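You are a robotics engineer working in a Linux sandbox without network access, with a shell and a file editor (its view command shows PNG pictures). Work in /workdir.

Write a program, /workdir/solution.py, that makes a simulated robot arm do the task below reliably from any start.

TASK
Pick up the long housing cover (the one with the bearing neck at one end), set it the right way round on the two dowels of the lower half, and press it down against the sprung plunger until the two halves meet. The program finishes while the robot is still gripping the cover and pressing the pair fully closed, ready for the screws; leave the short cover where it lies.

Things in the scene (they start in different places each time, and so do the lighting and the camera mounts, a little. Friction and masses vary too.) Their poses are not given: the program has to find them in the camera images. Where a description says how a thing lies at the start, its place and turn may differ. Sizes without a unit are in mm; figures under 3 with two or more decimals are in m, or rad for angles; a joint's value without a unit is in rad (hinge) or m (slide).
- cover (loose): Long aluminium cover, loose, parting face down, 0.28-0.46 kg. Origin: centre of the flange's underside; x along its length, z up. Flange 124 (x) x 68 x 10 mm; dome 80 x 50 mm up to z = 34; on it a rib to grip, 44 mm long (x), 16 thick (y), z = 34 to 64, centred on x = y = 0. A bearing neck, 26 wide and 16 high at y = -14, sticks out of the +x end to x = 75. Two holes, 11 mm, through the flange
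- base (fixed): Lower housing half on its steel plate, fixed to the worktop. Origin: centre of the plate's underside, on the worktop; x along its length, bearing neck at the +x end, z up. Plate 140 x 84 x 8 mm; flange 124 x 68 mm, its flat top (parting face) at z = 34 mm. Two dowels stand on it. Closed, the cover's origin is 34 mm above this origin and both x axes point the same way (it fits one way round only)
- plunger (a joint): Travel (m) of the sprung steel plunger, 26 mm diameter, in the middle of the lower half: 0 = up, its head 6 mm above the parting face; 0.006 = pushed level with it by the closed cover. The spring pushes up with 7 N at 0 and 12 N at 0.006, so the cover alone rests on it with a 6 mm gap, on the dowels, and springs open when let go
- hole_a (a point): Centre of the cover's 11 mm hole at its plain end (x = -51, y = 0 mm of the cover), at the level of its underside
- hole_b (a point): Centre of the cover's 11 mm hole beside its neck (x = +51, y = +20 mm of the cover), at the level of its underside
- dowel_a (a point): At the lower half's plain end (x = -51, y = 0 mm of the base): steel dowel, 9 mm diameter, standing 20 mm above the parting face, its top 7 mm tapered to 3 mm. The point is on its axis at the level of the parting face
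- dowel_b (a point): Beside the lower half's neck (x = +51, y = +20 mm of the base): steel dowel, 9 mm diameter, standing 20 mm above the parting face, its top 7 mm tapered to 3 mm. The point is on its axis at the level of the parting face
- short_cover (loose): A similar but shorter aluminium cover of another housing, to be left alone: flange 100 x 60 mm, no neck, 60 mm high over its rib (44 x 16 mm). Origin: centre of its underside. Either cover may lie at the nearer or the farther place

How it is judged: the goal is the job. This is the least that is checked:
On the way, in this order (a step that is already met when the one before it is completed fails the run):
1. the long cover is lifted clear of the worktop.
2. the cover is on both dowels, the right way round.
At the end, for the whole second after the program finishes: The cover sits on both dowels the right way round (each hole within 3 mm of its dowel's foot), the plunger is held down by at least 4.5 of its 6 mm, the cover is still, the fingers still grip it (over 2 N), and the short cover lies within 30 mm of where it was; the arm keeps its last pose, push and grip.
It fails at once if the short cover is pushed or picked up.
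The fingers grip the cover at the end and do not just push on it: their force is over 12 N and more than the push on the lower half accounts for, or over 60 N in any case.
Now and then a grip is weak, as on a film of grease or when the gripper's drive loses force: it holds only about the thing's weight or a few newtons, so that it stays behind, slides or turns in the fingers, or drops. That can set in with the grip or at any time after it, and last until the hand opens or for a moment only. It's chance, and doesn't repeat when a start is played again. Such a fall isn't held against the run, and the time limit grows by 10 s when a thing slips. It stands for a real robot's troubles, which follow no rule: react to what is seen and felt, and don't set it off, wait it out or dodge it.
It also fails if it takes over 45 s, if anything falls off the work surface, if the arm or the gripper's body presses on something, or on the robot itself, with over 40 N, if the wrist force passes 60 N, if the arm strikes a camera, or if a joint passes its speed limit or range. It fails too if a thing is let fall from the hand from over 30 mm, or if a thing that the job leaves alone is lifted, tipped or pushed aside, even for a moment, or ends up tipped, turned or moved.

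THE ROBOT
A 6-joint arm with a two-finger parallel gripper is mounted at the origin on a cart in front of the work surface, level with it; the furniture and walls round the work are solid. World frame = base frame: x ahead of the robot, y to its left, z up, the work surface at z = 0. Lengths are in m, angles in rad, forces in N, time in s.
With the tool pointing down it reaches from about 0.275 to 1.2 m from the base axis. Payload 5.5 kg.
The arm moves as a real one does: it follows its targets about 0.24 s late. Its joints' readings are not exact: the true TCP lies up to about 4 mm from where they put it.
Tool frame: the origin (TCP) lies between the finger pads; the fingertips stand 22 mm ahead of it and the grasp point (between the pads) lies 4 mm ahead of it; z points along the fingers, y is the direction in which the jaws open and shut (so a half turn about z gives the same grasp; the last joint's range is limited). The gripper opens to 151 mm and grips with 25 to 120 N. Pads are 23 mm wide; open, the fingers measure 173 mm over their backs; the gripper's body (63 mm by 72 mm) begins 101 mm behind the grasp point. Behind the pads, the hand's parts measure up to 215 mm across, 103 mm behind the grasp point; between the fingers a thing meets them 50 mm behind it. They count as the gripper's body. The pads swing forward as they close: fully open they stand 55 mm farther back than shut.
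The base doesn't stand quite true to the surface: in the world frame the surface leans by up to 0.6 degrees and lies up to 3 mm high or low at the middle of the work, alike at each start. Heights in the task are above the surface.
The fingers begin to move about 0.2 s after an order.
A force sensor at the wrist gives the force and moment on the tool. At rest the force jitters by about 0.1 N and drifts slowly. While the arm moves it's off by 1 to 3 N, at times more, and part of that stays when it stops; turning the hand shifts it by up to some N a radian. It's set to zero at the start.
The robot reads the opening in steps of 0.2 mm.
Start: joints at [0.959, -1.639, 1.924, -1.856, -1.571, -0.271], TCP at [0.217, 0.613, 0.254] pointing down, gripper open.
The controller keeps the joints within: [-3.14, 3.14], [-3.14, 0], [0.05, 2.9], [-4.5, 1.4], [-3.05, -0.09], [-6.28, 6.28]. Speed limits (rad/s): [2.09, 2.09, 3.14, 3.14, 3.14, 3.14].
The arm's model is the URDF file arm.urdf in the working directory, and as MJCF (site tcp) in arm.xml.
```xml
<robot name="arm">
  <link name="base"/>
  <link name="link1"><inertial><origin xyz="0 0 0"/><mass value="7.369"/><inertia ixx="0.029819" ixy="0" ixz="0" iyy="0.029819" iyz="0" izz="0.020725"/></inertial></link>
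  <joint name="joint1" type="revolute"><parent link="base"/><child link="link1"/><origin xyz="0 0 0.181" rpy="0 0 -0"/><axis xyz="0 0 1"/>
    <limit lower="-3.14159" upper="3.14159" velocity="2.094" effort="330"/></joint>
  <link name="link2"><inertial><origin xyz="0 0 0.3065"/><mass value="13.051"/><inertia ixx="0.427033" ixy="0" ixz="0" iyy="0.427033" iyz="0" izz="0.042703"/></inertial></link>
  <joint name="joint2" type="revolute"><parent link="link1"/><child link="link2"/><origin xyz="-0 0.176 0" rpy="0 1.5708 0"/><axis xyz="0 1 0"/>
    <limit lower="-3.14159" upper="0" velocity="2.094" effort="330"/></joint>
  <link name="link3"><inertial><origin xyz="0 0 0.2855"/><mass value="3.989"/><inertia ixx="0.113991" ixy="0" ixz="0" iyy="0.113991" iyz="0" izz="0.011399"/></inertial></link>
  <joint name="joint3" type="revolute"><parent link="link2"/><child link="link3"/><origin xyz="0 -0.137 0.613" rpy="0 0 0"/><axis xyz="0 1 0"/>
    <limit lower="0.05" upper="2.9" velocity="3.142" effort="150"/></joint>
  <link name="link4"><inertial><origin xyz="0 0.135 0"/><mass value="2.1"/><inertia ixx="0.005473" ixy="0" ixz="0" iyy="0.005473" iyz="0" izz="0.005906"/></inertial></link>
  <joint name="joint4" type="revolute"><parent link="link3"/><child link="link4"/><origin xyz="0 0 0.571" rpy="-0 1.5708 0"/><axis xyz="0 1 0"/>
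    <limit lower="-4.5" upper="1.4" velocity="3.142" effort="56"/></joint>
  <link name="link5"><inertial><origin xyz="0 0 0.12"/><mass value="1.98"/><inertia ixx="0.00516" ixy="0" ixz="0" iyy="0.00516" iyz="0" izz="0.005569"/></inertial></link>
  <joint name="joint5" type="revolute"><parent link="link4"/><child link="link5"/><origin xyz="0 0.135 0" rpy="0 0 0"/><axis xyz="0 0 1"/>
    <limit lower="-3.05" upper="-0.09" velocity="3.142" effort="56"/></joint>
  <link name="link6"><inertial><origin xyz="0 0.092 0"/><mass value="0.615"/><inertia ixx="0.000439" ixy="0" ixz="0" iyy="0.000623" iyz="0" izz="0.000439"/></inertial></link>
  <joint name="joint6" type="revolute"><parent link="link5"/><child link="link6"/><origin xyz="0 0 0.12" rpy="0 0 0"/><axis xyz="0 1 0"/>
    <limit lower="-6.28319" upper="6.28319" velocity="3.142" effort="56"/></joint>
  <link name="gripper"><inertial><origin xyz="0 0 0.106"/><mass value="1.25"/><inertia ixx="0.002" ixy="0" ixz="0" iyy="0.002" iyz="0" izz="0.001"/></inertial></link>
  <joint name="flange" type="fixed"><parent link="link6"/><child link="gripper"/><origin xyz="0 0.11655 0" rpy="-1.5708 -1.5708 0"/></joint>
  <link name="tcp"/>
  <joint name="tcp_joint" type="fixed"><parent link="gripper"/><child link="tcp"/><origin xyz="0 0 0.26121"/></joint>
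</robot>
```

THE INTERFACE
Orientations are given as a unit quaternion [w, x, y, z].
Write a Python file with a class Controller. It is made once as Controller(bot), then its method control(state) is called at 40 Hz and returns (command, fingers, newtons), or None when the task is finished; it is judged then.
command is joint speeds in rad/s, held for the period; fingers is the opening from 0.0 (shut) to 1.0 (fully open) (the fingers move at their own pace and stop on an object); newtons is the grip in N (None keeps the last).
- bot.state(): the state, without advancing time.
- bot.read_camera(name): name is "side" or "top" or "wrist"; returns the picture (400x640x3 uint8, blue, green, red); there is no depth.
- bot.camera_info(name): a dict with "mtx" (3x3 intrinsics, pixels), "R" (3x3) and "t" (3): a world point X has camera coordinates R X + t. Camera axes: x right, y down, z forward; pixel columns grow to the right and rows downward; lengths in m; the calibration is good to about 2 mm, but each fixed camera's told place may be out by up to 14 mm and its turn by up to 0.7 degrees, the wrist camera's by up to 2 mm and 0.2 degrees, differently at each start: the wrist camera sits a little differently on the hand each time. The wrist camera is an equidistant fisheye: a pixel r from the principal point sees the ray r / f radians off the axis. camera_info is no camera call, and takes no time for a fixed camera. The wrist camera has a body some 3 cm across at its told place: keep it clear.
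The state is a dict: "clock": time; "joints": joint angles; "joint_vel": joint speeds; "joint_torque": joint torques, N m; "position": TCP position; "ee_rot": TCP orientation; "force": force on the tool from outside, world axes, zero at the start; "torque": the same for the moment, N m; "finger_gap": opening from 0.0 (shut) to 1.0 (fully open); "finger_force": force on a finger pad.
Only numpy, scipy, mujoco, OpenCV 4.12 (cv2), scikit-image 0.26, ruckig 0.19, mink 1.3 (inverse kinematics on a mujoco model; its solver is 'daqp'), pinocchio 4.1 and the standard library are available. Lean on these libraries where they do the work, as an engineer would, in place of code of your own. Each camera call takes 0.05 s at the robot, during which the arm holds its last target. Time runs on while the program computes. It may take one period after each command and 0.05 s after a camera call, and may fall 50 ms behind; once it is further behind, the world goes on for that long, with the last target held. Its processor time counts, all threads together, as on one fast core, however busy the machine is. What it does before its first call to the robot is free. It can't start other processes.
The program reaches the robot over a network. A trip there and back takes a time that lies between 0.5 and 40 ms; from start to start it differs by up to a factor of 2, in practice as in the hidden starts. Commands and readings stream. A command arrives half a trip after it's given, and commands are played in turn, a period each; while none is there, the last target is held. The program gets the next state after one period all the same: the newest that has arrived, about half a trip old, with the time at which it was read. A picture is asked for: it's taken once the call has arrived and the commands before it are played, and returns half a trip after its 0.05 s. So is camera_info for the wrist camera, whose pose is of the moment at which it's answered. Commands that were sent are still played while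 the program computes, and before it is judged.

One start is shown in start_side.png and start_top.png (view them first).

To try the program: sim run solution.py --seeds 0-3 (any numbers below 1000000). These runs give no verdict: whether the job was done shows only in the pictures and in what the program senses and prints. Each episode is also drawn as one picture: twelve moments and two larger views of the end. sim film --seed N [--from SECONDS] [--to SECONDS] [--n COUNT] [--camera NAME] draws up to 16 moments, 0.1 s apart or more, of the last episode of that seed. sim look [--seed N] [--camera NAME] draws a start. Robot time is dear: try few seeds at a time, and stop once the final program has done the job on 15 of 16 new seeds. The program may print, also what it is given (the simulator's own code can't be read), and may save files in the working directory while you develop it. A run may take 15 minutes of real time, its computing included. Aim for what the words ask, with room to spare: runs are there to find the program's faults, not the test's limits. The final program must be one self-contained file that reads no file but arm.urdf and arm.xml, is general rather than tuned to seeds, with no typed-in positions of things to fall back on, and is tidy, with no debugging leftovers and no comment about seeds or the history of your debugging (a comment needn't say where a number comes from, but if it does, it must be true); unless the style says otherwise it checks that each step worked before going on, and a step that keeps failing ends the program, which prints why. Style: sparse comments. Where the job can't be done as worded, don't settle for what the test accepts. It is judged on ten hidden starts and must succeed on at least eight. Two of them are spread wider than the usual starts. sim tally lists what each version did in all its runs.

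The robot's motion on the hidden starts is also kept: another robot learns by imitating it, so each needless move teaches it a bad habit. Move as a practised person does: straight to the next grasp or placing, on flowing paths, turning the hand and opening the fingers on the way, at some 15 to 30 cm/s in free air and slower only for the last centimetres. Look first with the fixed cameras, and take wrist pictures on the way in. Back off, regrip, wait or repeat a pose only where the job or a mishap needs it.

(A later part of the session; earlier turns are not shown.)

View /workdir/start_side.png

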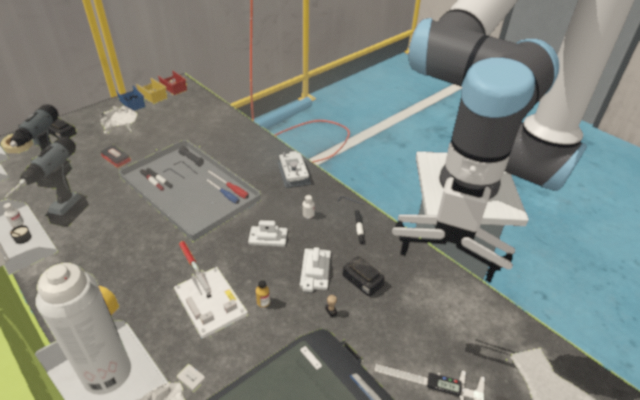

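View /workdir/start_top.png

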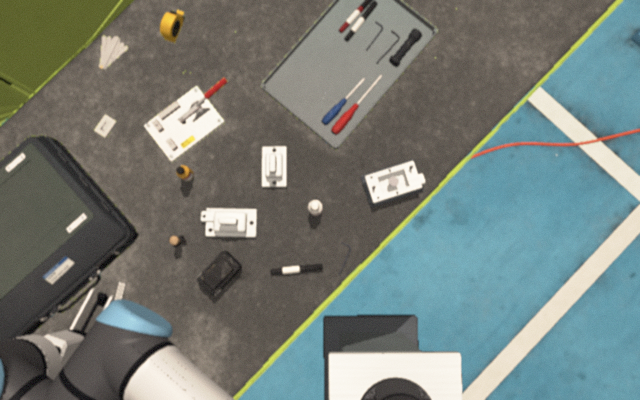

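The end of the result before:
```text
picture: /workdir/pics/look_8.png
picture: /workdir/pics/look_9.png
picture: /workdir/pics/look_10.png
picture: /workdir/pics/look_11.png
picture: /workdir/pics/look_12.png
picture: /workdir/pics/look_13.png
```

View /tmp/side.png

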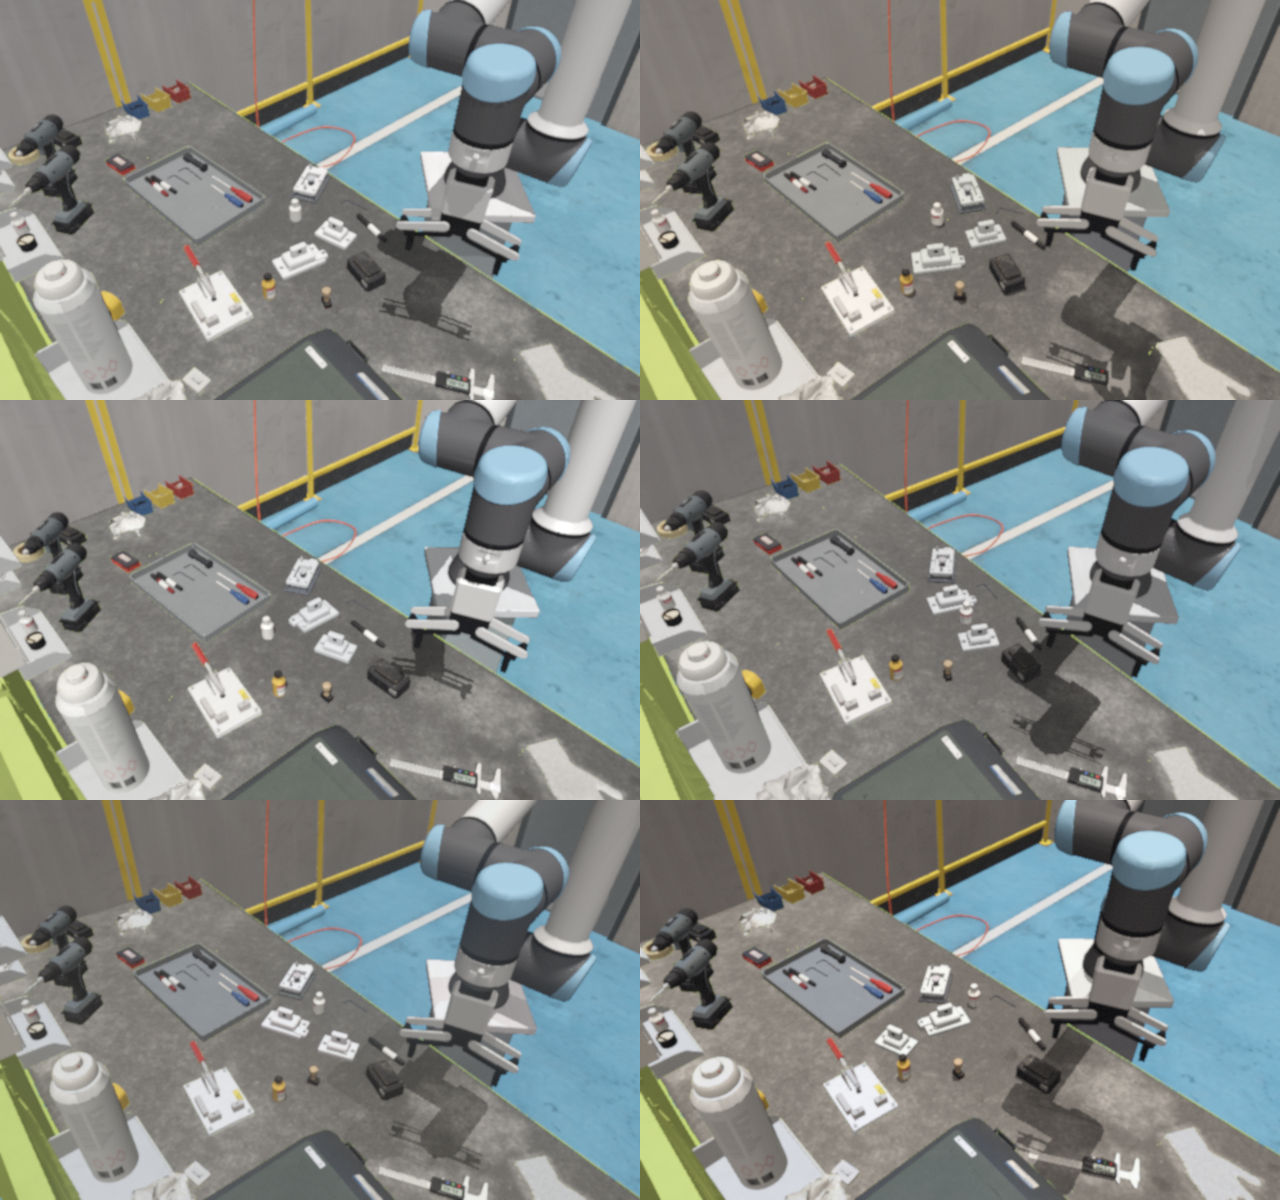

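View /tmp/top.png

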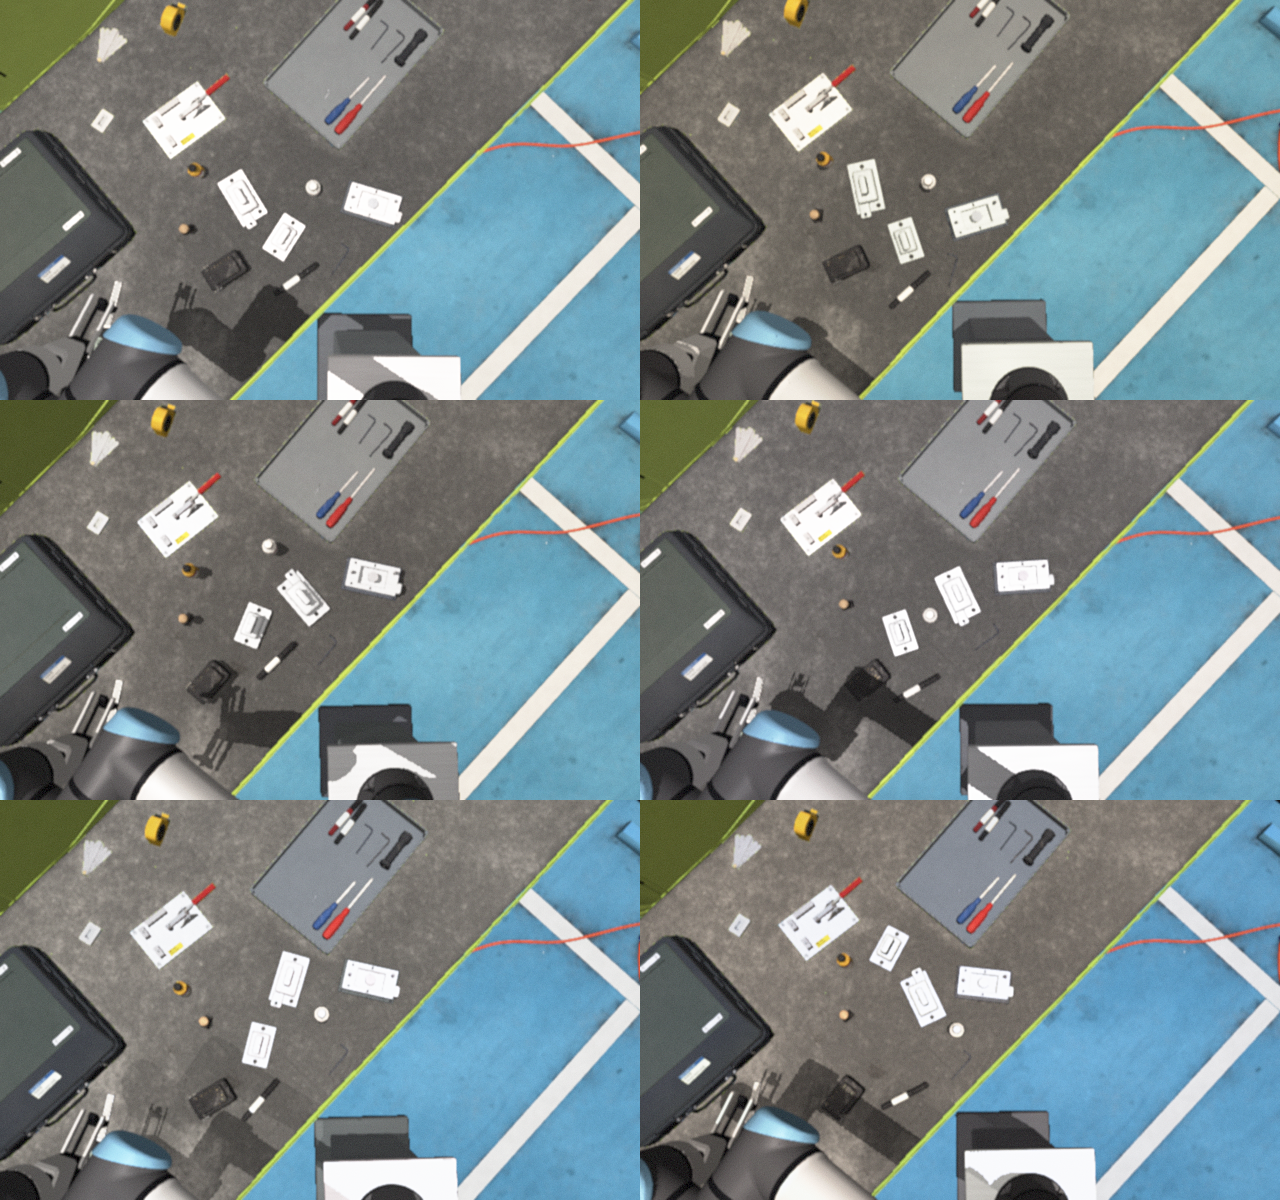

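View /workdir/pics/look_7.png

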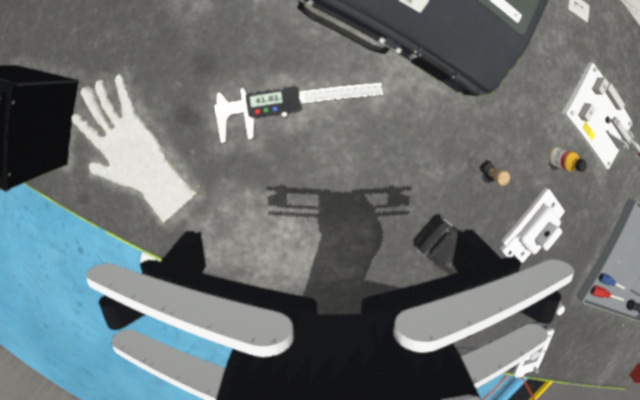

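```bash
cd /workdir; mkdir -p dev; cat > dev/probe.py <<'E'
import numpy as np, pickle, time, os
class Controller:
    def __init__(s,bot):
        d={}
        for n in ('top','side','wrist'):
            d[n]=(bot.read_camera(n),bot.camera_info(n))
        d['state']=bot.state()
        print({k:v[1] for k,v in d.items() if k!='state'},d['state'],os.getcwd())
        k=len([f for f in os.listdir('dev') if f.startswith('p_')])
        pickle.dump(d,open(f'dev/p_{k}.pkl','wb'))
    def control(s,st): return None
E
sim run dev/probe.py --seeds 0-0; ls dev
```

```text
seed 0: ran (1.46 s)
  peaks (forces smoothed over 0.04 s; joint_speed as a share of its limit): {'wrist_N': 0.03, 'joint_speed': 0.0}
  printed:
    {'top': {'mtx': array([[553.85940619,   0.        , 314.47841408],
           [  0.        , 553.85940619, 203.90878298],
           [  0.        ,   0.        ,   1.        ]]), 'R': array([[-0.00298182, -0.99995712,  0.00876695],
           [-0.99679661,  0.00227148, -0.079946  ],
           [ 0.07992266, -0.00897726, -0.99676064]]), 't': array([0.19554976, 0.52232695, 1.32789229])}, 'side': {'mtx': array([[486.59235013,   0.        , 314.61281157],
           [  0.        , 486.59235013, 194.65793466],
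           [  0.        ,   0.        ,   1.        ]]), 'R': array([[-0.99842819, -0.05598697,  0.00257137],
           [-0.03791703,  0.64097325, -0.76662611],
           [ 0.04127289, -0.76551861, -0.64208862]]), 't': array([ 0.50316165, -0.05578118,  1.55277793])}, 'wrist': {'mtx': array([[329.90439741,   0.        , 317.01932768],
           [  0.        , 329.90439741, 199.20537866],
           [  0.        ,   0.        ,   1.        ]]), 'R': array([[ 9.42799812e-01, -3.33358896e-01,  6.00289827e-04],
           [-3.15786599e-01, -8.92522315e-01,  3.21998047e-01],
           [-1.06805141e-01, -3.03769261e-01, -9.46740143e-01]]), 't': array([0.00714212, 0.54892748, 0.66868531])}} {'clock': 0.1583, 'joints': array([ 0.9589984 , -1.6387021 ,  1.92419914, -1.85630026, -1.57080038,
           -0.27099925]), 'joint_vel': array([ 1.58063830e-03,  8.44687138e-05,  8.27810267e-04,  2.03866122e-03,
            6.15461395e-05, -2.96264003e-03]), 'joint_torque': array([-3.84637716e-01, -3.97911708e+01, -4.72962926e+01, -4.53893396e+00,
           -1.13264383e-02,  4.74051905e-03]), 'position': array([0.2172685 , 0.61263011, 0.25401279]), 'ee_rot': array([7.45372460e-07, 8.16774123e-01, 5.76957565e-01, 3.92721641e-06]), 'force': array([-0.07411429,  0.07794057, -0.09782886]), 'torque': array([0.00207714, 0.00547255, 0.00049143]), 'finger_force': 0.0, 'finger_gap': 1.0000596816976128} /workdir
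1 run
p_0.pkl
probe.py
```

```bash
cd /workdir; cat > dev/a.py <<'E'
import pickle,numpy as np,cv2
from scipy.spatial.transform import Rotation as Ro
np.set_printoptions(precision=4,suppress=True)
d=pickle.load(open('dev/p_0.pkl','rb'))
st=d['state'];Rt=Ro.from_quat(st['ee_rot'],scalar_first=True).as_matrix();print(Rt)
for n in('top','side','wrist'):
    c=d[n][1];C=-c['R'].T@c['t'];print(n,C)
print(Rt.T@(C-st['position']),Rt.T@c['R'].T)
c=d['top'][1];C=-c['R'].T@c['t']
for uv in[(242,198),(284,237),(373,202),(313,187),(184,118),(340,145),(200,170)]:
    r=c['R'].T@np.linalg.inv(c['mtx'])@[*uv,1];print(uv,C+r*(0.02-C[2])/r[2])
cv2.imwrite('/tmp/a.png',cv2.resize(d['top'][0][150:280,200:420],None,fx=6,fy=6,interpolation=cv2.INTER_CUBIC))
E
python dev/a.py
```

View /tmp/a.png

```text
[[ 0.3342  0.9425  0.    ]
 [ 0.9425 -0.3342  0.    ]
 [ 0.      0.     -1.    ]]
top [0.4151 0.2063 1.3636]
side [0.4362 1.2526 0.953 ]
wrist [0.238  0.6954 0.4563]
[ 0.085  -0.0081 -0.2023] [[ 0.0009 -0.9467 -0.322 ]
 [ 1.      0.0007  0.0009]
 [-0.0006 -0.322   0.9467]]
(242, 198) [0.5377 0.3705 0.02  ]
(284, 237) [0.4426 0.2682 0.02  ]
(373, 202) [0.5272 0.0516 0.02  ]
(313, 187) [0.5642 0.1977 0.02  ]
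(184, 118) [0.7355 0.5144 0.02  ]
(340, 145) [0.6678 0.1311 0.02  ]
(200, 170) [0.6065 0.4734 0.02  ]
```

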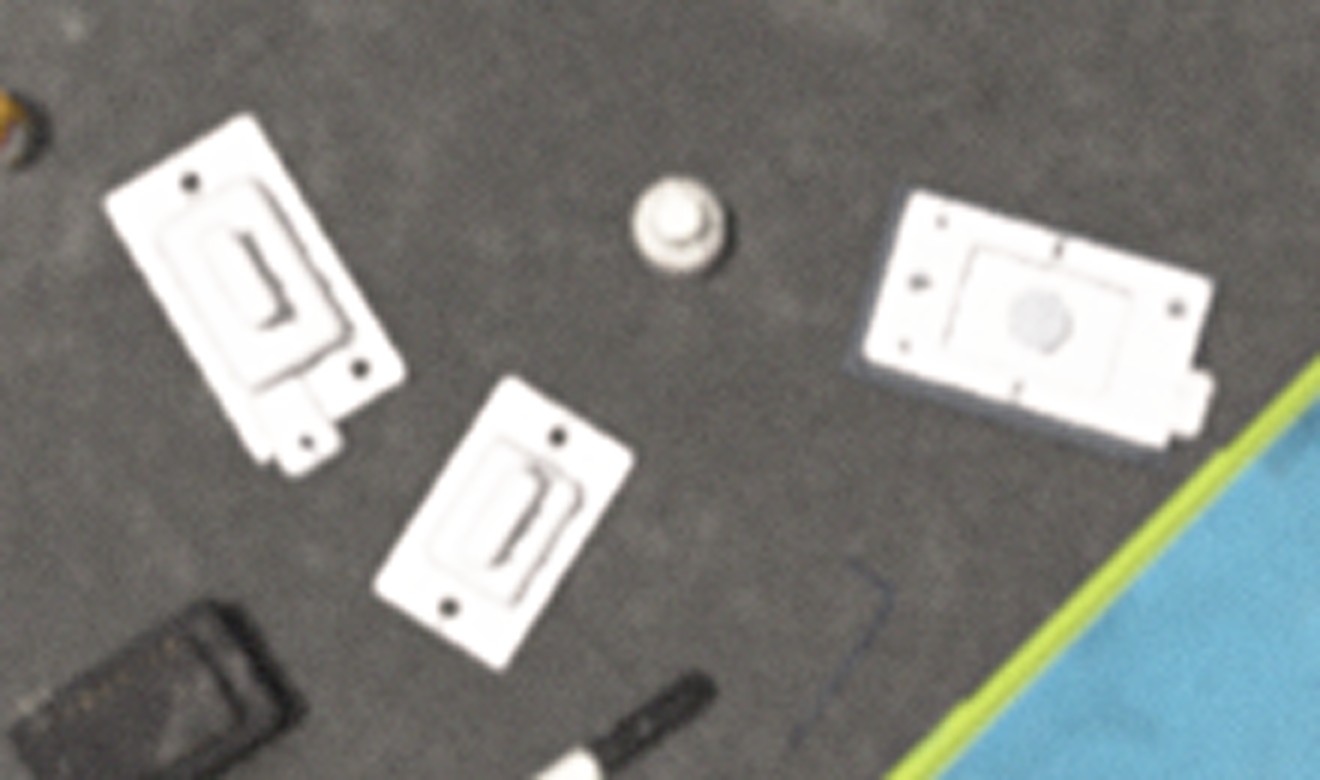

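```bash
cd /workdir; mkdir -p dev/looks; time (for s in $(seq 0 39); do for c in top side; do f=$(sim look --seed $s --camera $c | cut -d' ' -f2); mv $f dev/looks/${c}_$s.png; done; done); python -c "
import cv2,numpy as np
im=[cv2.resize(cv2.imread(f'dev/looks/top_{i}.png')[110:290,180:440],None,fx=1.3,fy=1.3) for i in range(40)]
cv2.imwrite('/tmp/top.png',np.vstack([np.hstack(im[i:i+5]) for i in range(0,40,5)]))
"; sim tally
```

View /tmp/top.png

```text
version 1, dev/probe.py: 1 runs, on seeds 0; peak wrist force 0 N, highest fall 0 mm, largest shift of a thing to be left alone 0 mm
The program as it stands hasn't run.

real	1m47.307s
user	0m2.170s
sys	0m0.597s
```

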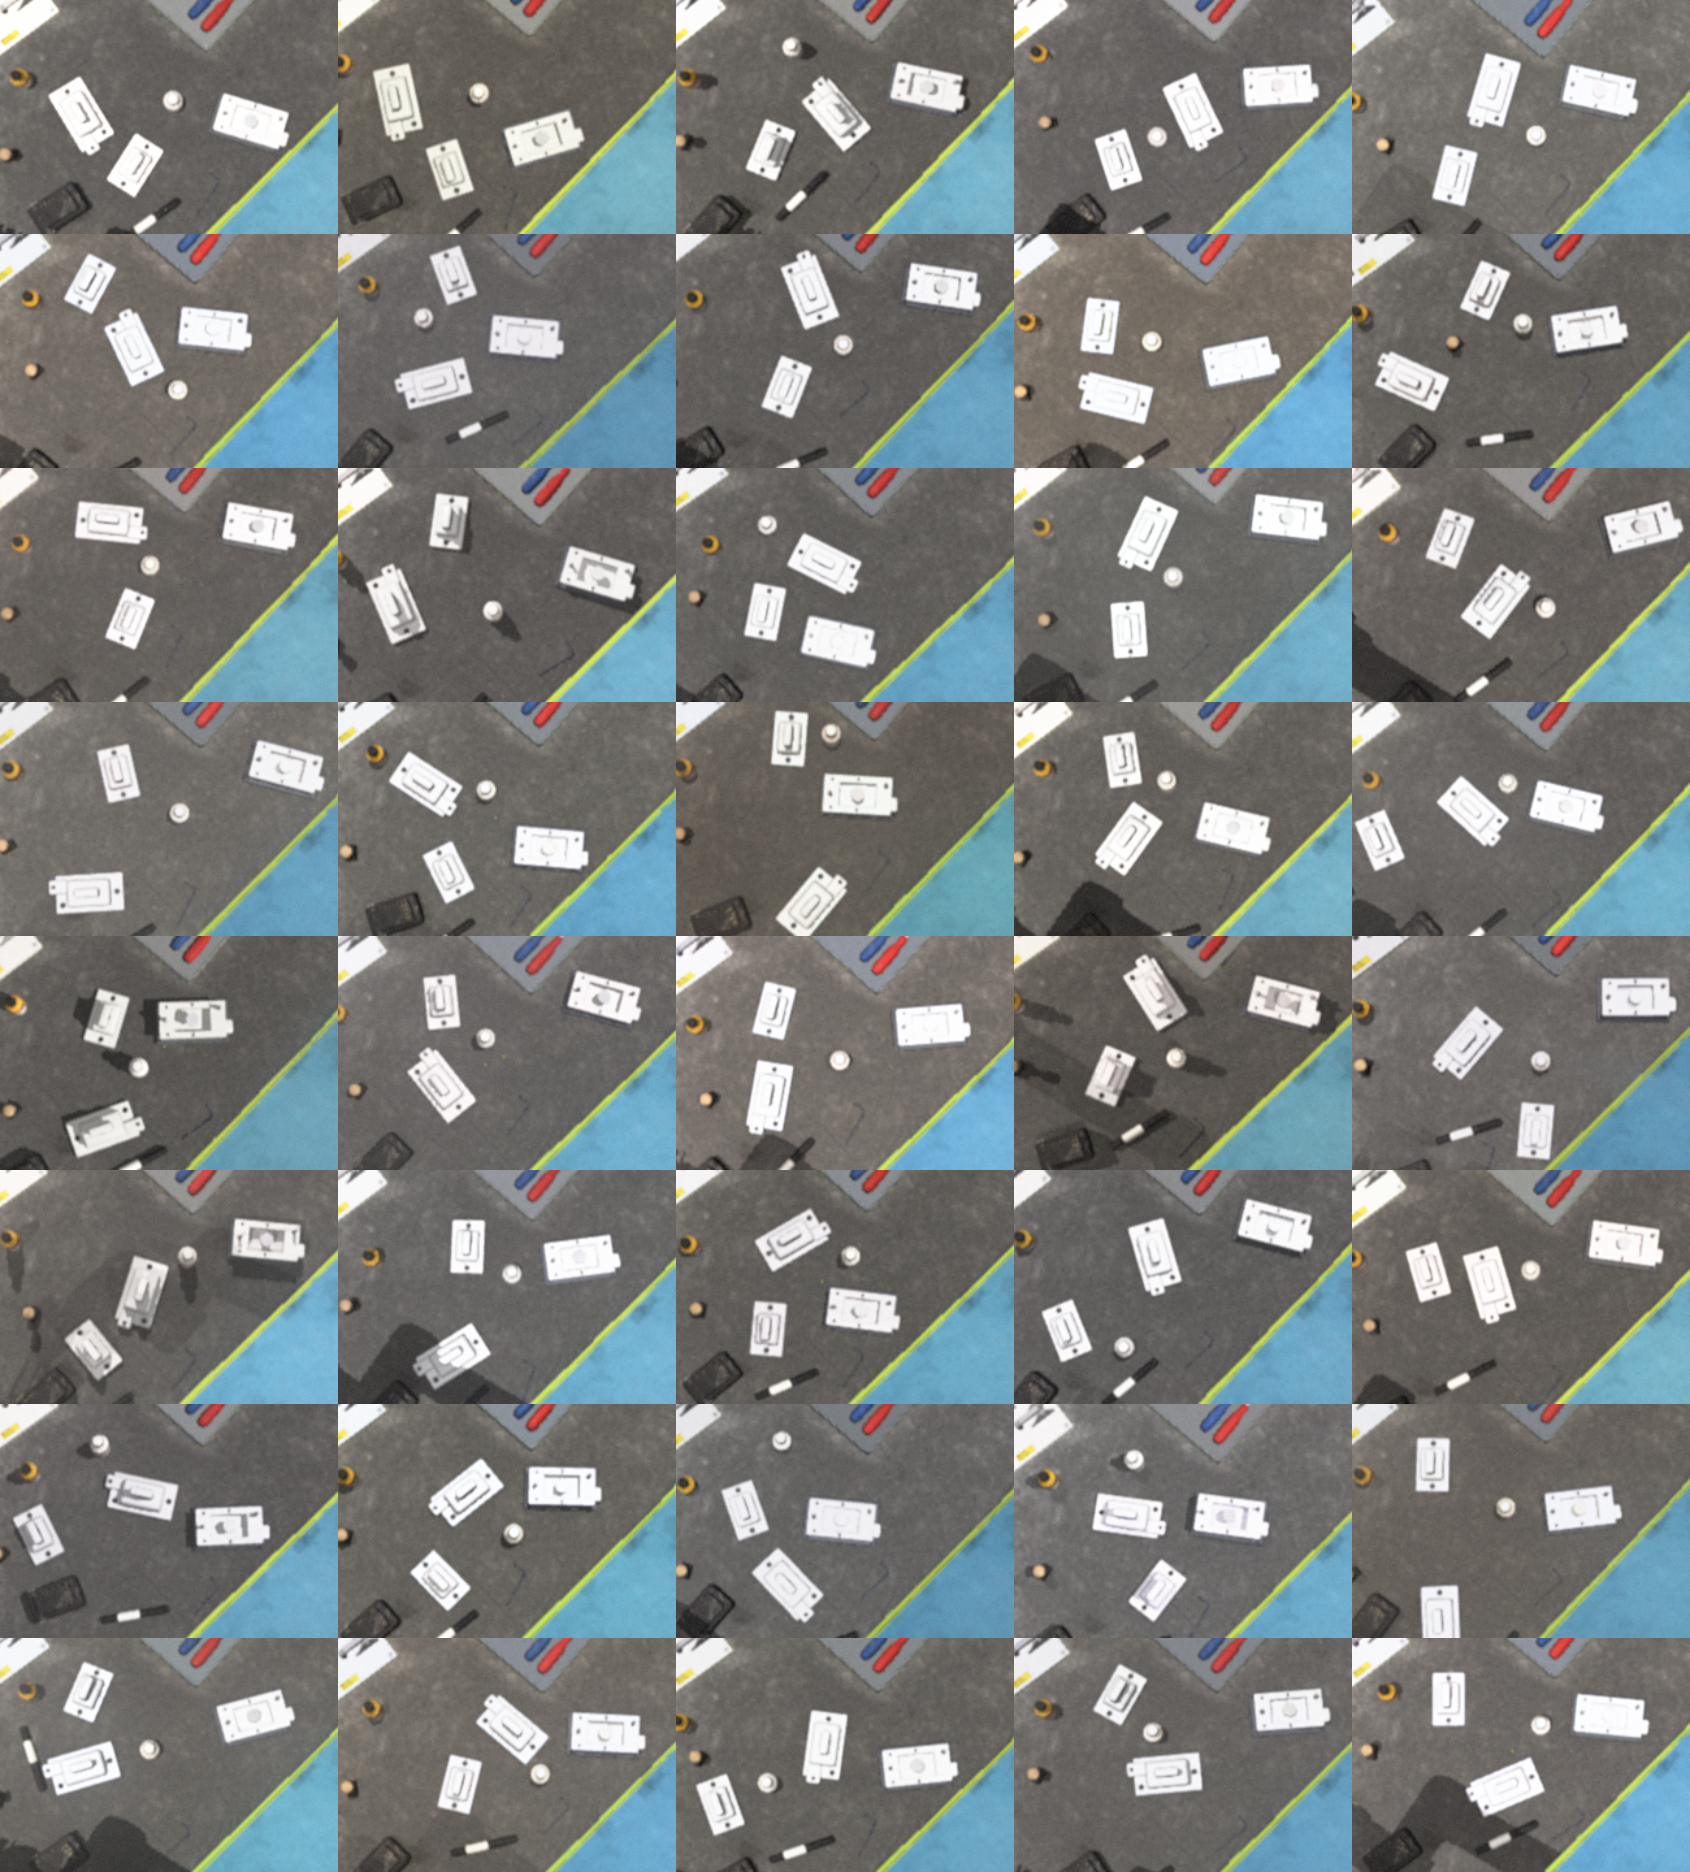

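```bash
cd /workdir; cat > dev/probe2.py <<'E'
import numpy as np, pickle, mujoco, ruckig
from scipy.spatial.transform import Rotation as Ro
class Controller:
    def __init__(s,bot):
        s.m=mujoco.MjModel.from_xml_path('arm.xml');s.d=mujoco.MjData(s.m)
        s.bot=bot;s.st=bot.state();s.q=s.st['joints'].copy();s.log=[];s.pics=[];s.g=s.run();s.f=1.
        s.otg=ruckig.Ruckig(4,.025);s.i=ruckig.InputParameter(4);s.o=ruckig.OutputParameter(4)
        s.i.current_position=[*s.st['position'],np.radians(70.5)]
        s.i.max_velocity=[.25,.25,.2,1.3];s.i.max_acceleration=[.6,.6,.6,3];s.i.max_jerk=[4,4,4,20]
    def snap(s):
        a=s.bot.state();im=s.bot.read_camera('wrist');b=s.bot.state();ci=s.bot.camera_info('wrist');c=s.bot.state()
        s.pics.append(dict(a=a,b=b,c=c,im=im,ci=ci))
    def go(s,p,f,mid=None):
        s.i.target_position=p;n=0
        while True:
            r=s.otg.update(s.i,s.o);s.o.pass_to_input(s.i);x=np.array(s.o.new_position)
            R=Ro.from_euler('z',x[3]).as_matrix()@np.diag([1,-1,-1.]);q=s.q.copy()
            for _ in range(3):
                s.d.qpos[:]=q;mujoco.mj_kinematics(s.m,s.d);mujoco.mj_comPos(s.m,s.d);J=np.zeros((6,6));mujoco.mj_jacSite(s.m,s.d,J[:3],J[3:],0)
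                q+=np.linalg.solve(J,np.r_[x[:3]-s.d.site_xpos[0],Ro.from_matrix(R@s.d.site_xmat[0].reshape(3,3).T).as_rotvec()])
            v=(q-s.q)/.025;s.q=q;s.log.append((s.st,q.copy(),f))
            yield v,f,80
            n+=1
            if n==mid:s.snap()
            if r==ruckig.Result.Finished:break
        for _ in range(20):
            s.log.append((s.st,s.q.copy(),f));yield np.zeros(6),f,80
        s.snap()
    def run(s):
        s.snap()
        yield from s.go([.5377,.3705,.17,.5],.33,45)
        yield from s.go([.5377,.3705,.11,.5],.33)
        yield from s.go([.527,.15,.11,-1.8+.9],.11,30)
        yield from s.go([.527,.0516,.12,-1.8],.11)
        pickle.dump((s.log,s.pics),open('dev/probe2.pkl','wb'))
    def control(s,st):
        s.st=st;return next(s.g,None)
E
sim run dev/probe2.py --seeds 0; python -c "
import pickle,cv2,numpy as np
l,p=pickle.load(open('dev/probe2.pkl','rb'))
im=[x['im'] for x in p[1:]]
cv2.imwrite('/tmp/a.png',np.vstack([np.hstack(im[i:i+2]) for i in (0,2,4)]))"
```

View /tmp/a.png

```text
seed 0: ran (9.32 s)
  peaks (forces smoothed over 0.04 s; joint_speed as a share of its limit): {'wrist_N': 1.4, 'joint_speed': 0.32}
seed 0 drawn, picture: /workdir/pics/film_2_0.png
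1 run
```

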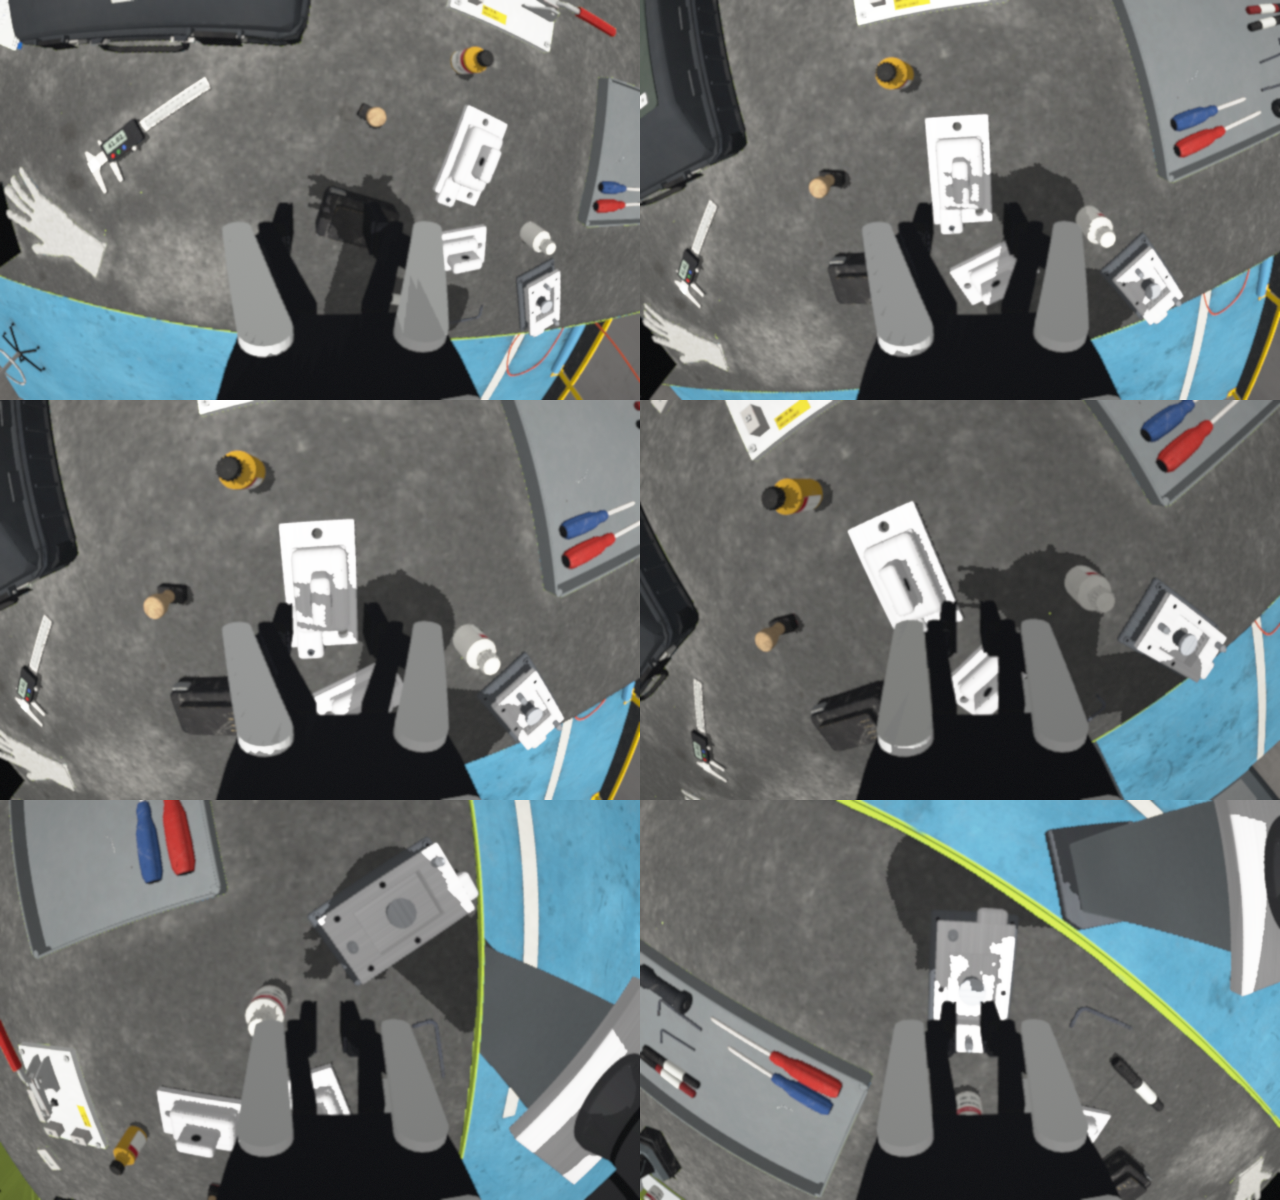

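```bash
cd /workdir; cat > dev/a.py <<'E'
import pickle,numpy as np,cv2
from scipy.spatial.transform import Rotation as Ro
np.set_printoptions(precision=4,suppress=True,linewidth=200)
l,p=pickle.load(open('dev/probe2.pkl','rb'))
for x in p:
    c=x['ci'];C=-c['R'].T@c['t'];st=x['c'];Rt=Ro.from_quat(st['ee_rot'],scalar_first=True).as_matrix()
    print([x[k]['clock'] for k in 'abc'],Rt.T@(C-st['position'])*1000,np.degrees(Ro.from_matrix(Rt.T@c['R'].T).as_rotvec()),st['finger_gap'])
for s,q,f in l[:130:2]: print(round(s['clock'],4),(q-l[0][0]['joints'])[[0,5]],(s['joints']-l[0][0]['joints'])[[0,5]],s['joint_vel'][[0,5]],s['force'],s['torque'],round(s['finger_gap'],3))
print(l[-1][0]['joints']-l[-1][1])
z=lambda i,x,y:cv2.resize(p[i]['im'][y:y+170,x:x+200],None,fx=4,fy=4,interpolation=cv2.INTER_CUBIC)
cv2.imwrite('/tmp/a.png',np.vstack([np.hstack([z(3,220,105),z(4,170,90)]),np.hstack([z(4,430,150),z(5,290,30)])]))
E
python dev/a.py
```

View /tmp/a.png

```text
[0.0, 0.05, 0.05] [  84.985    -8.1085 -202.3033] [-14.7726 -14.7057  89.073 ] 1.0000596816976128
[1.175, 1.225, 1.2333] [  84.9834   -8.1109 -202.302 ] [-14.7727 -14.7059  89.0728] 0.3296551724137931
[2.4583, 2.5083, 2.5083] [  84.9848   -8.1084 -202.304 ] [-14.7726 -14.7057  89.0729] 0.3296551724137931
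[3.8333, 3.8833, 3.8833] [  84.9844   -8.108  -202.3027] [-14.7726 -14.7059  89.073 ] 0.3296551724137931
[4.6333, 4.6833, 4.6917] [  85.1181  -10.3742 -202.3025] [-14.8247 -14.6138  88.5163] 0.10935676392572946
[6.1167, 6.1667, 6.1667] [  84.9845   -8.1085 -202.3027] [-14.7725 -14.7059  89.073 ] 0.10935676392572946
[7.9667, 8.0167, 8.0167] [  84.9843   -8.109  -202.3021] [-14.7726 -14.7059  89.0729] 0.10935676392572946
0.0 [-0.     -0.0004] [0. 0.] [0.0016 0.    ] [0. 0. 0.] [-0.0001 -0.001   0.0006] 1.0
0.1 [-0.0006  0.0003] [0. 0.] [0.0017 0.0001] [-0.0073 -0.0857  0.0341] [-0.002  -0.0101 -0.0061] 1.0
0.15 [-0.0029  0.0032] [-0.     -0.0001] [-0.0008  0.0014] [-0.0128  0.1077 -0.0494] [ 0.0053  0.0054 -0.0038] 1.0
0.2 [-0.0079  0.0094] [-0.0002  0.0001] [-0.0013  0.003 ] [-0.3996  0.2567 -0.0189] [ 0.018   0.0188 -0.0037] 1.0
0.25 [-0.0163  0.0188] [-0.0006  0.0005] [-0.0125  0.0198] [-0.2831  0.2477  0.0947] [0.0403 0.0377 0.0102] 1.0
0.3 [-0.0282  0.0288] [-0.0019  0.0021] [-0.0356  0.0439] [-0.9235  0.2284  0.6014] [0.0561 0.0932 0.0117] 0.97
0.35 [-0.0435  0.0371] [-0.0045  0.0052] [-0.07    0.0779] [-0.8362  1.7722  0.8869] [0.1116 0.1011 0.0143] 0.933
0.4 [-0.062   0.0424] [-0.0091  0.01  ] [-0.1197  0.1123] [-1.6305  0.8067  0.8549] [ 0.1309  0.1353 -0.0051] 0.891
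0.45 [-0.0831  0.0449] [-0.016  0.016] [-0.165  0.125] [-0.7395  1.0216  0.794 ] [ 0.1316  0.1696 -0.0031] 0.842
0.5 [-0.1063  0.0454] [-0.0256  0.0223] [-0.2215  0.1229] [-1.1398  0.9246  0.4748] [0.1257 0.1715 0.0004] 0.788
0.55 [-0.1307  0.0448] [-0.038   0.0281] [-0.2767  0.1071] [-1.2959  1.3623 -1.5444] [ 0.1234  0.1731 -0.0088] 0.727
0.6 [-0.1556  0.0435] [-0.053   0.0329] [-0.3255  0.084 ] [-2.102   0.4246  0.0138] [0.0745 0.1526 0.001 ] 0.662
0.65 [-0.1806  0.0423] [-0.0705  0.0365] [-0.3721  0.0579] [-1.4228  2.1112  0.0293] [ 0.0782  0.153  -0.0212] 0.594
0.7 [-0.2055  0.0411] [-0.09    0.0388] [-0.4099  0.0361] [-1.9415  0.2896 -0.2181] [0.0517 0.1161 0.0032] 0.534
0.75 [-0.2303  0.04  ] [-0.1112  0.0402] [-0.4358  0.0184] [-2.8388 -0.9229  0.711 ] [0.0595 0.0756 0.0035] 0.48
0.8 [-0.255  0.039] [-0.1335  0.0409] [-0.4593  0.006 ] [-1.1313  0.6062 -1.22  ] [0.0433 0.0481 0.0009] 0.428
0.85 [-0.2795  0.0382] [-0.1566  0.0409] [-0.4678 -0.0043] [ 0.1468 -1.3487  0.0165] [0.0029 0.0415 0.0019] 0.374
0.9 [-0.3039  0.0376] [-0.1802  0.0406] [-0.4778 -0.0046] [-1.0808 -0.7936 -0.6257] [ 0.0148  0.027  -0.0146] 0.333
0.95 [-0.328   0.0371] [-0.2042  0.0402] [-0.4812 -0.013 ] [-0.9385 -1.0341 -1.2017] [0.0079 0.0077 0.0098] 0.33
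1.0 [-0.3519  0.0369] [-0.2284  0.0396] [-0.4847 -0.0127] [ 0.1659  0.4151 -1.1585] [0.0226 0.0244 0.0152] 0.33
1.05 [-0.3756  0.037 ] [-0.2526  0.039 ] [-0.4877 -0.0132] [0.035  0.4301 0.2823] [-0.016   0.0043 -0.016 ] 0.33
1.1 [-0.3989  0.0374] [-0.2768  0.0385] [-0.4814 -0.0089] [ 0.1853  0.0556 -0.5534] [-0.0017  0.0064  0.0059] 0.33
1.15 [-0.422  0.038] [-0.3009  0.038 ] [-0.4811 -0.0076] [ 0.8947  0.1391 -0.126 ] [ 0.0102 -0.008   0.0132] 0.33
1.2583 [-0.4447  0.039 ] [-0.3519  0.0377] [-0.4357 -0.0014] [ 0.8851 -0.68   -0.4936] [-0.1558 -0.2747 -0.0037] 0.33
1.3083 [-0.467   0.0404] [-0.3718  0.0378] [-0.3706  0.002 ] [-1.4524  0.283  -1.0695] [-0.0639 -0.0996  0.0039] 0.33
1.3583 [-0.489   0.0421] [-0.3901  0.038 ] [-0.3628  0.0052] [-0.2109  2.4603 -1.3263] [0.0176 0.0195 0.007 ] 0.33
1.4083 [-0.5106  0.0443] [-0.4086  0.0384] [-0.3755  0.0135] [-0.6905  1.583  -0.8392] [ 0.0587  0.0702 -0.0013] 0.33
1.4583 [-0.5315  0.0471] [-0.4277  0.0392] [-0.3893  0.0137] [-0.1159 -0.1289 -0.8872] [ 0.0391  0.0413 -0.004 ] 0.33
1.5083 [-0.5514  0.0509] [-0.4475  0.0402] [-0.4018  0.0271] [ 0.9055  0.7409 -0.6443] [ 0.0363  0.0417 -0.0062] 0.33
1.5583 [-0.5699  0.0561] [-0.4677  0.0417] [-0.4079  0.0333] [-1.0635  0.9989  0.3461] [ 0.0275 -0.0036 -0.0079] 0.33
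1.6083 [-0.5864  0.0633] [-0.488   0.0436] [-0.4032  0.0432] [0.4182 1.9699 0.9167] [ 0.0007 -0.0556 -0.0012] 0.33
1.6583 [-0.6002  0.0731] [-0.5081  0.0463] [-0.3971  0.0585] [1.074  0.022  0.7899] [ 0.0143 -0.0813 -0.001 ] 0.33
1.7083 [-0.6108  0.0843] [-0.5276  0.0499] [-0.381   0.0857] [ 1.7586  0.3721 -0.4484] [-0.0197 -0.148  -0.0013] 0.33
1.7583 [-0.6184  0.0943] [-0.5459  0.0548] [-0.3518  0.112 ] [ 0.6171  0.4507 -1.2092] [-0.0658 -0.1722  0.0008] 0.33
1.8083 [-0.6229  0.1009] [-0.5627  0.0611] [-0.3171  0.1411] [ 0.6665  0.0767 -1.0766] [-0.1015 -0.1724 -0.0086] 0.33
1.8583 [-0.6249  0.1038] [-0.5775  0.0686] [-0.2748  0.1545] [ 2.4103 -1.8845 -0.4966] [-0.1202 -0.2056  0.0073] 0.33
1.9083 [-0.6254  0.1046] [-0.59    0.0763] [-0.2252  0.1513] [ 1.8484 -1.3601 -0.1219] [-0.1397 -0.1914 -0.0092] 0.33
1.9583 [-0.6254  0.1046] [-0.5999  0.0834] [-0.1768  0.1325] [ 2.1586 -1.7629 -0.6472] [-0.1436 -0.1876  0.0014] 0.33
2.0083 [-0.6254  0.1046] [-0.6076  0.0893] [-0.1305  0.1042] [ 1.3778 -1.2457 -0.4757] [-0.13   -0.1363  0.0052] 0.33
2.0583 [-0.6254  0.1046] [-0.6131  0.0938] [-0.0931  0.0769] [ 1.0697 -0.698  -0.4614] [-0.1131 -0.1378  0.0044] 0.33
2.1083 [-0.6254  0.1046] [-0.617   0.0971] [-0.0653  0.0575] [ 0.6735 -0.3142 -0.5034] [-0.0762 -0.1017 -0.0012] 0.33
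2.1583 [-0.6254  0.1046] [-0.6197  0.0994] [-0.0457  0.0396] [ 0.2863 -0.1351 -0.7891] [-0.0619 -0.0815  0.0026] 0.33
2.2083 [-0.6254  0.1046] [-0.6216  0.1011] [-0.0297  0.027 ] [-0.3752 -0.1309 -0.148 ] [-0.0496 -0.045   0.0054] 0.33
2.2583 [-0.6254  0.1046] [-0.6228  0.1022] [-0.0211  0.0149] [ 0.3573 -0.0286  0.0171] [-0.0378 -0.0389 -0.0062] 0.33
2.3083 [-0.6254  0.1046] [-0.6237  0.103 ] [-0.0122  0.0152] [0.1299 0.2893 0.1315] [-0.0102 -0.0332  0.0049] 0.33
2.3583 [-0.6254  0.1046] [-0.6243  0.1035] [-0.0088  0.008 ] [ 0.1291  0.0091 -0.5486] [-0.0265 -0.029  -0.0074] 0.33
2.4083 [-0.6254  0.1046] [-0.6246  0.1039] [-0.0079  0.0058] [ 0.3316 -0.13   -0.6071] [-0.0197 -0.0249 -0.0011] 0.33
2.4583 [-0.6254  0.1046] [-0.6249  0.1041] [-0.0058  0.0046] [ 0.2537 -0.081  -0.4586] [ 0.0007 -0.0236 -0.0136] 0.33
2.5583 [-0.6254  0.1046] [-0.6252  0.1044] [-0.0026  0.0042] [ 0.2877 -0.1503 -0.2212] [-0.0184 -0.0263 -0.0007] 0.33
2.6083 [-0.6254  0.1046] [-0.6252  0.1045] [-0.0047 -0.0029] [ 0.4166 -0.1855 -0.4121] [-0.0175 -0.0363 -0.0015] 0.33
2.6583 [-0.6254  0.1046] [-0.6253  0.1045] [-0.0002  0.0004] [ 0.3981 -0.112  -0.243 ] [-0.0091 -0.0345 -0.0047] 0.33
2.7083 [-0.6254  0.1046] [-0.6253  0.1046] [-0.0022 -0.0018] [ 0.2704 -0.0681 -0.3064] [-0.0233 -0.0391 -0.0093] 0.33
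2.7583 [-0.6254  0.1046] [-0.6253  0.1046] [-0.0009 -0.0009] [ 0.6496  0.2464 -0.2369] [-0.0224 -0.025  -0.012 ] 0.33
2.8083 [-0.6254  0.1046] [-0.6254  0.1046] [-0.0004 -0.0035] [ 0.4527 -0.2116  0.2231] [-0.0126 -0.031  -0.0086] 0.33
2.8583 [-0.6254  0.1046] [-0.6254  0.1046] [-0.0001  0.0019] [ 0.2247 -0.5222  0.8046] [-0.0218 -0.0039 -0.005 ] 0.33
2.9083 [-0.6254  0.1046] [-0.6254  0.1046] [-0.0021  0.0006] [ 0.8985 -0.6067  0.5288] [-0.0074 -0.0231 -0.0078] 0.33
2.9583 [-0.6254  0.1046] [-0.6254  0.1046] [-0.0038  0.0041] [ 0.1801 -0.0455  1.1939] [-0.0174 -0.0196 -0.0173] 0.33
3.0083 [-0.6254  0.1046] [-0.6254  0.1046] [ 0.0031 -0.0018] [-0.8533 -1.3134  0.56  ] [-0.0098  0.0015  0.0067] 0.33
3.0583 [-0.6254  0.1046] [-0.6254  0.1046] [-0.0037 -0.0004] [ 0.9764 -0.0034  1.0552] [-0.003  -0.0449  0.0006] 0.33
3.1083 [-0.6254  0.1046] [-0.6254  0.1046] [-0.0001 -0.0001] [ 1.2676  0.7797 -0.2756] [-0.0049 -0.0516 -0.0118] 0.33
3.1583 [-0.6254  0.1046] [-0.6254  0.1046] [0.0011 0.0004] [-0.0124 -0.2808 -0.9614] [-0.0101 -0.0318 -0.0025] 0.33
3.2083 [-0.6254  0.1046] [-0.6254  0.1046] [-0.0001 -0.0011] [ 0.0036 -0.8418 -0.6412] [-0.0295 -0.0387  0.005 ] 0.33
3.2583 [-0.6254  0.1046] [-0.6254  0.1046] [-0.0011  0.0014] [ 0.953   0.0854 -0.5358] [ 0.0032 -0.0259 -0.0071] 0.33
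3.3083 [-0.6254  0.1046] [-0.6254  0.1046] [0.     0.0021] [ 0.9161 -0.8781 -1.2161] [-0.0166 -0.0173 -0.018 ] 0.33
3.3583 [-0.6254  0.1046] [-0.6254  0.1046] [ 0.0015 -0.0002] [ 0.0903 -0.9794 -1.051 ] [-0.0215 -0.0124  0.0069] 0.33
[ 0.0004  0.0001  0.     -0.0001 -0.     -0.001 ]
```

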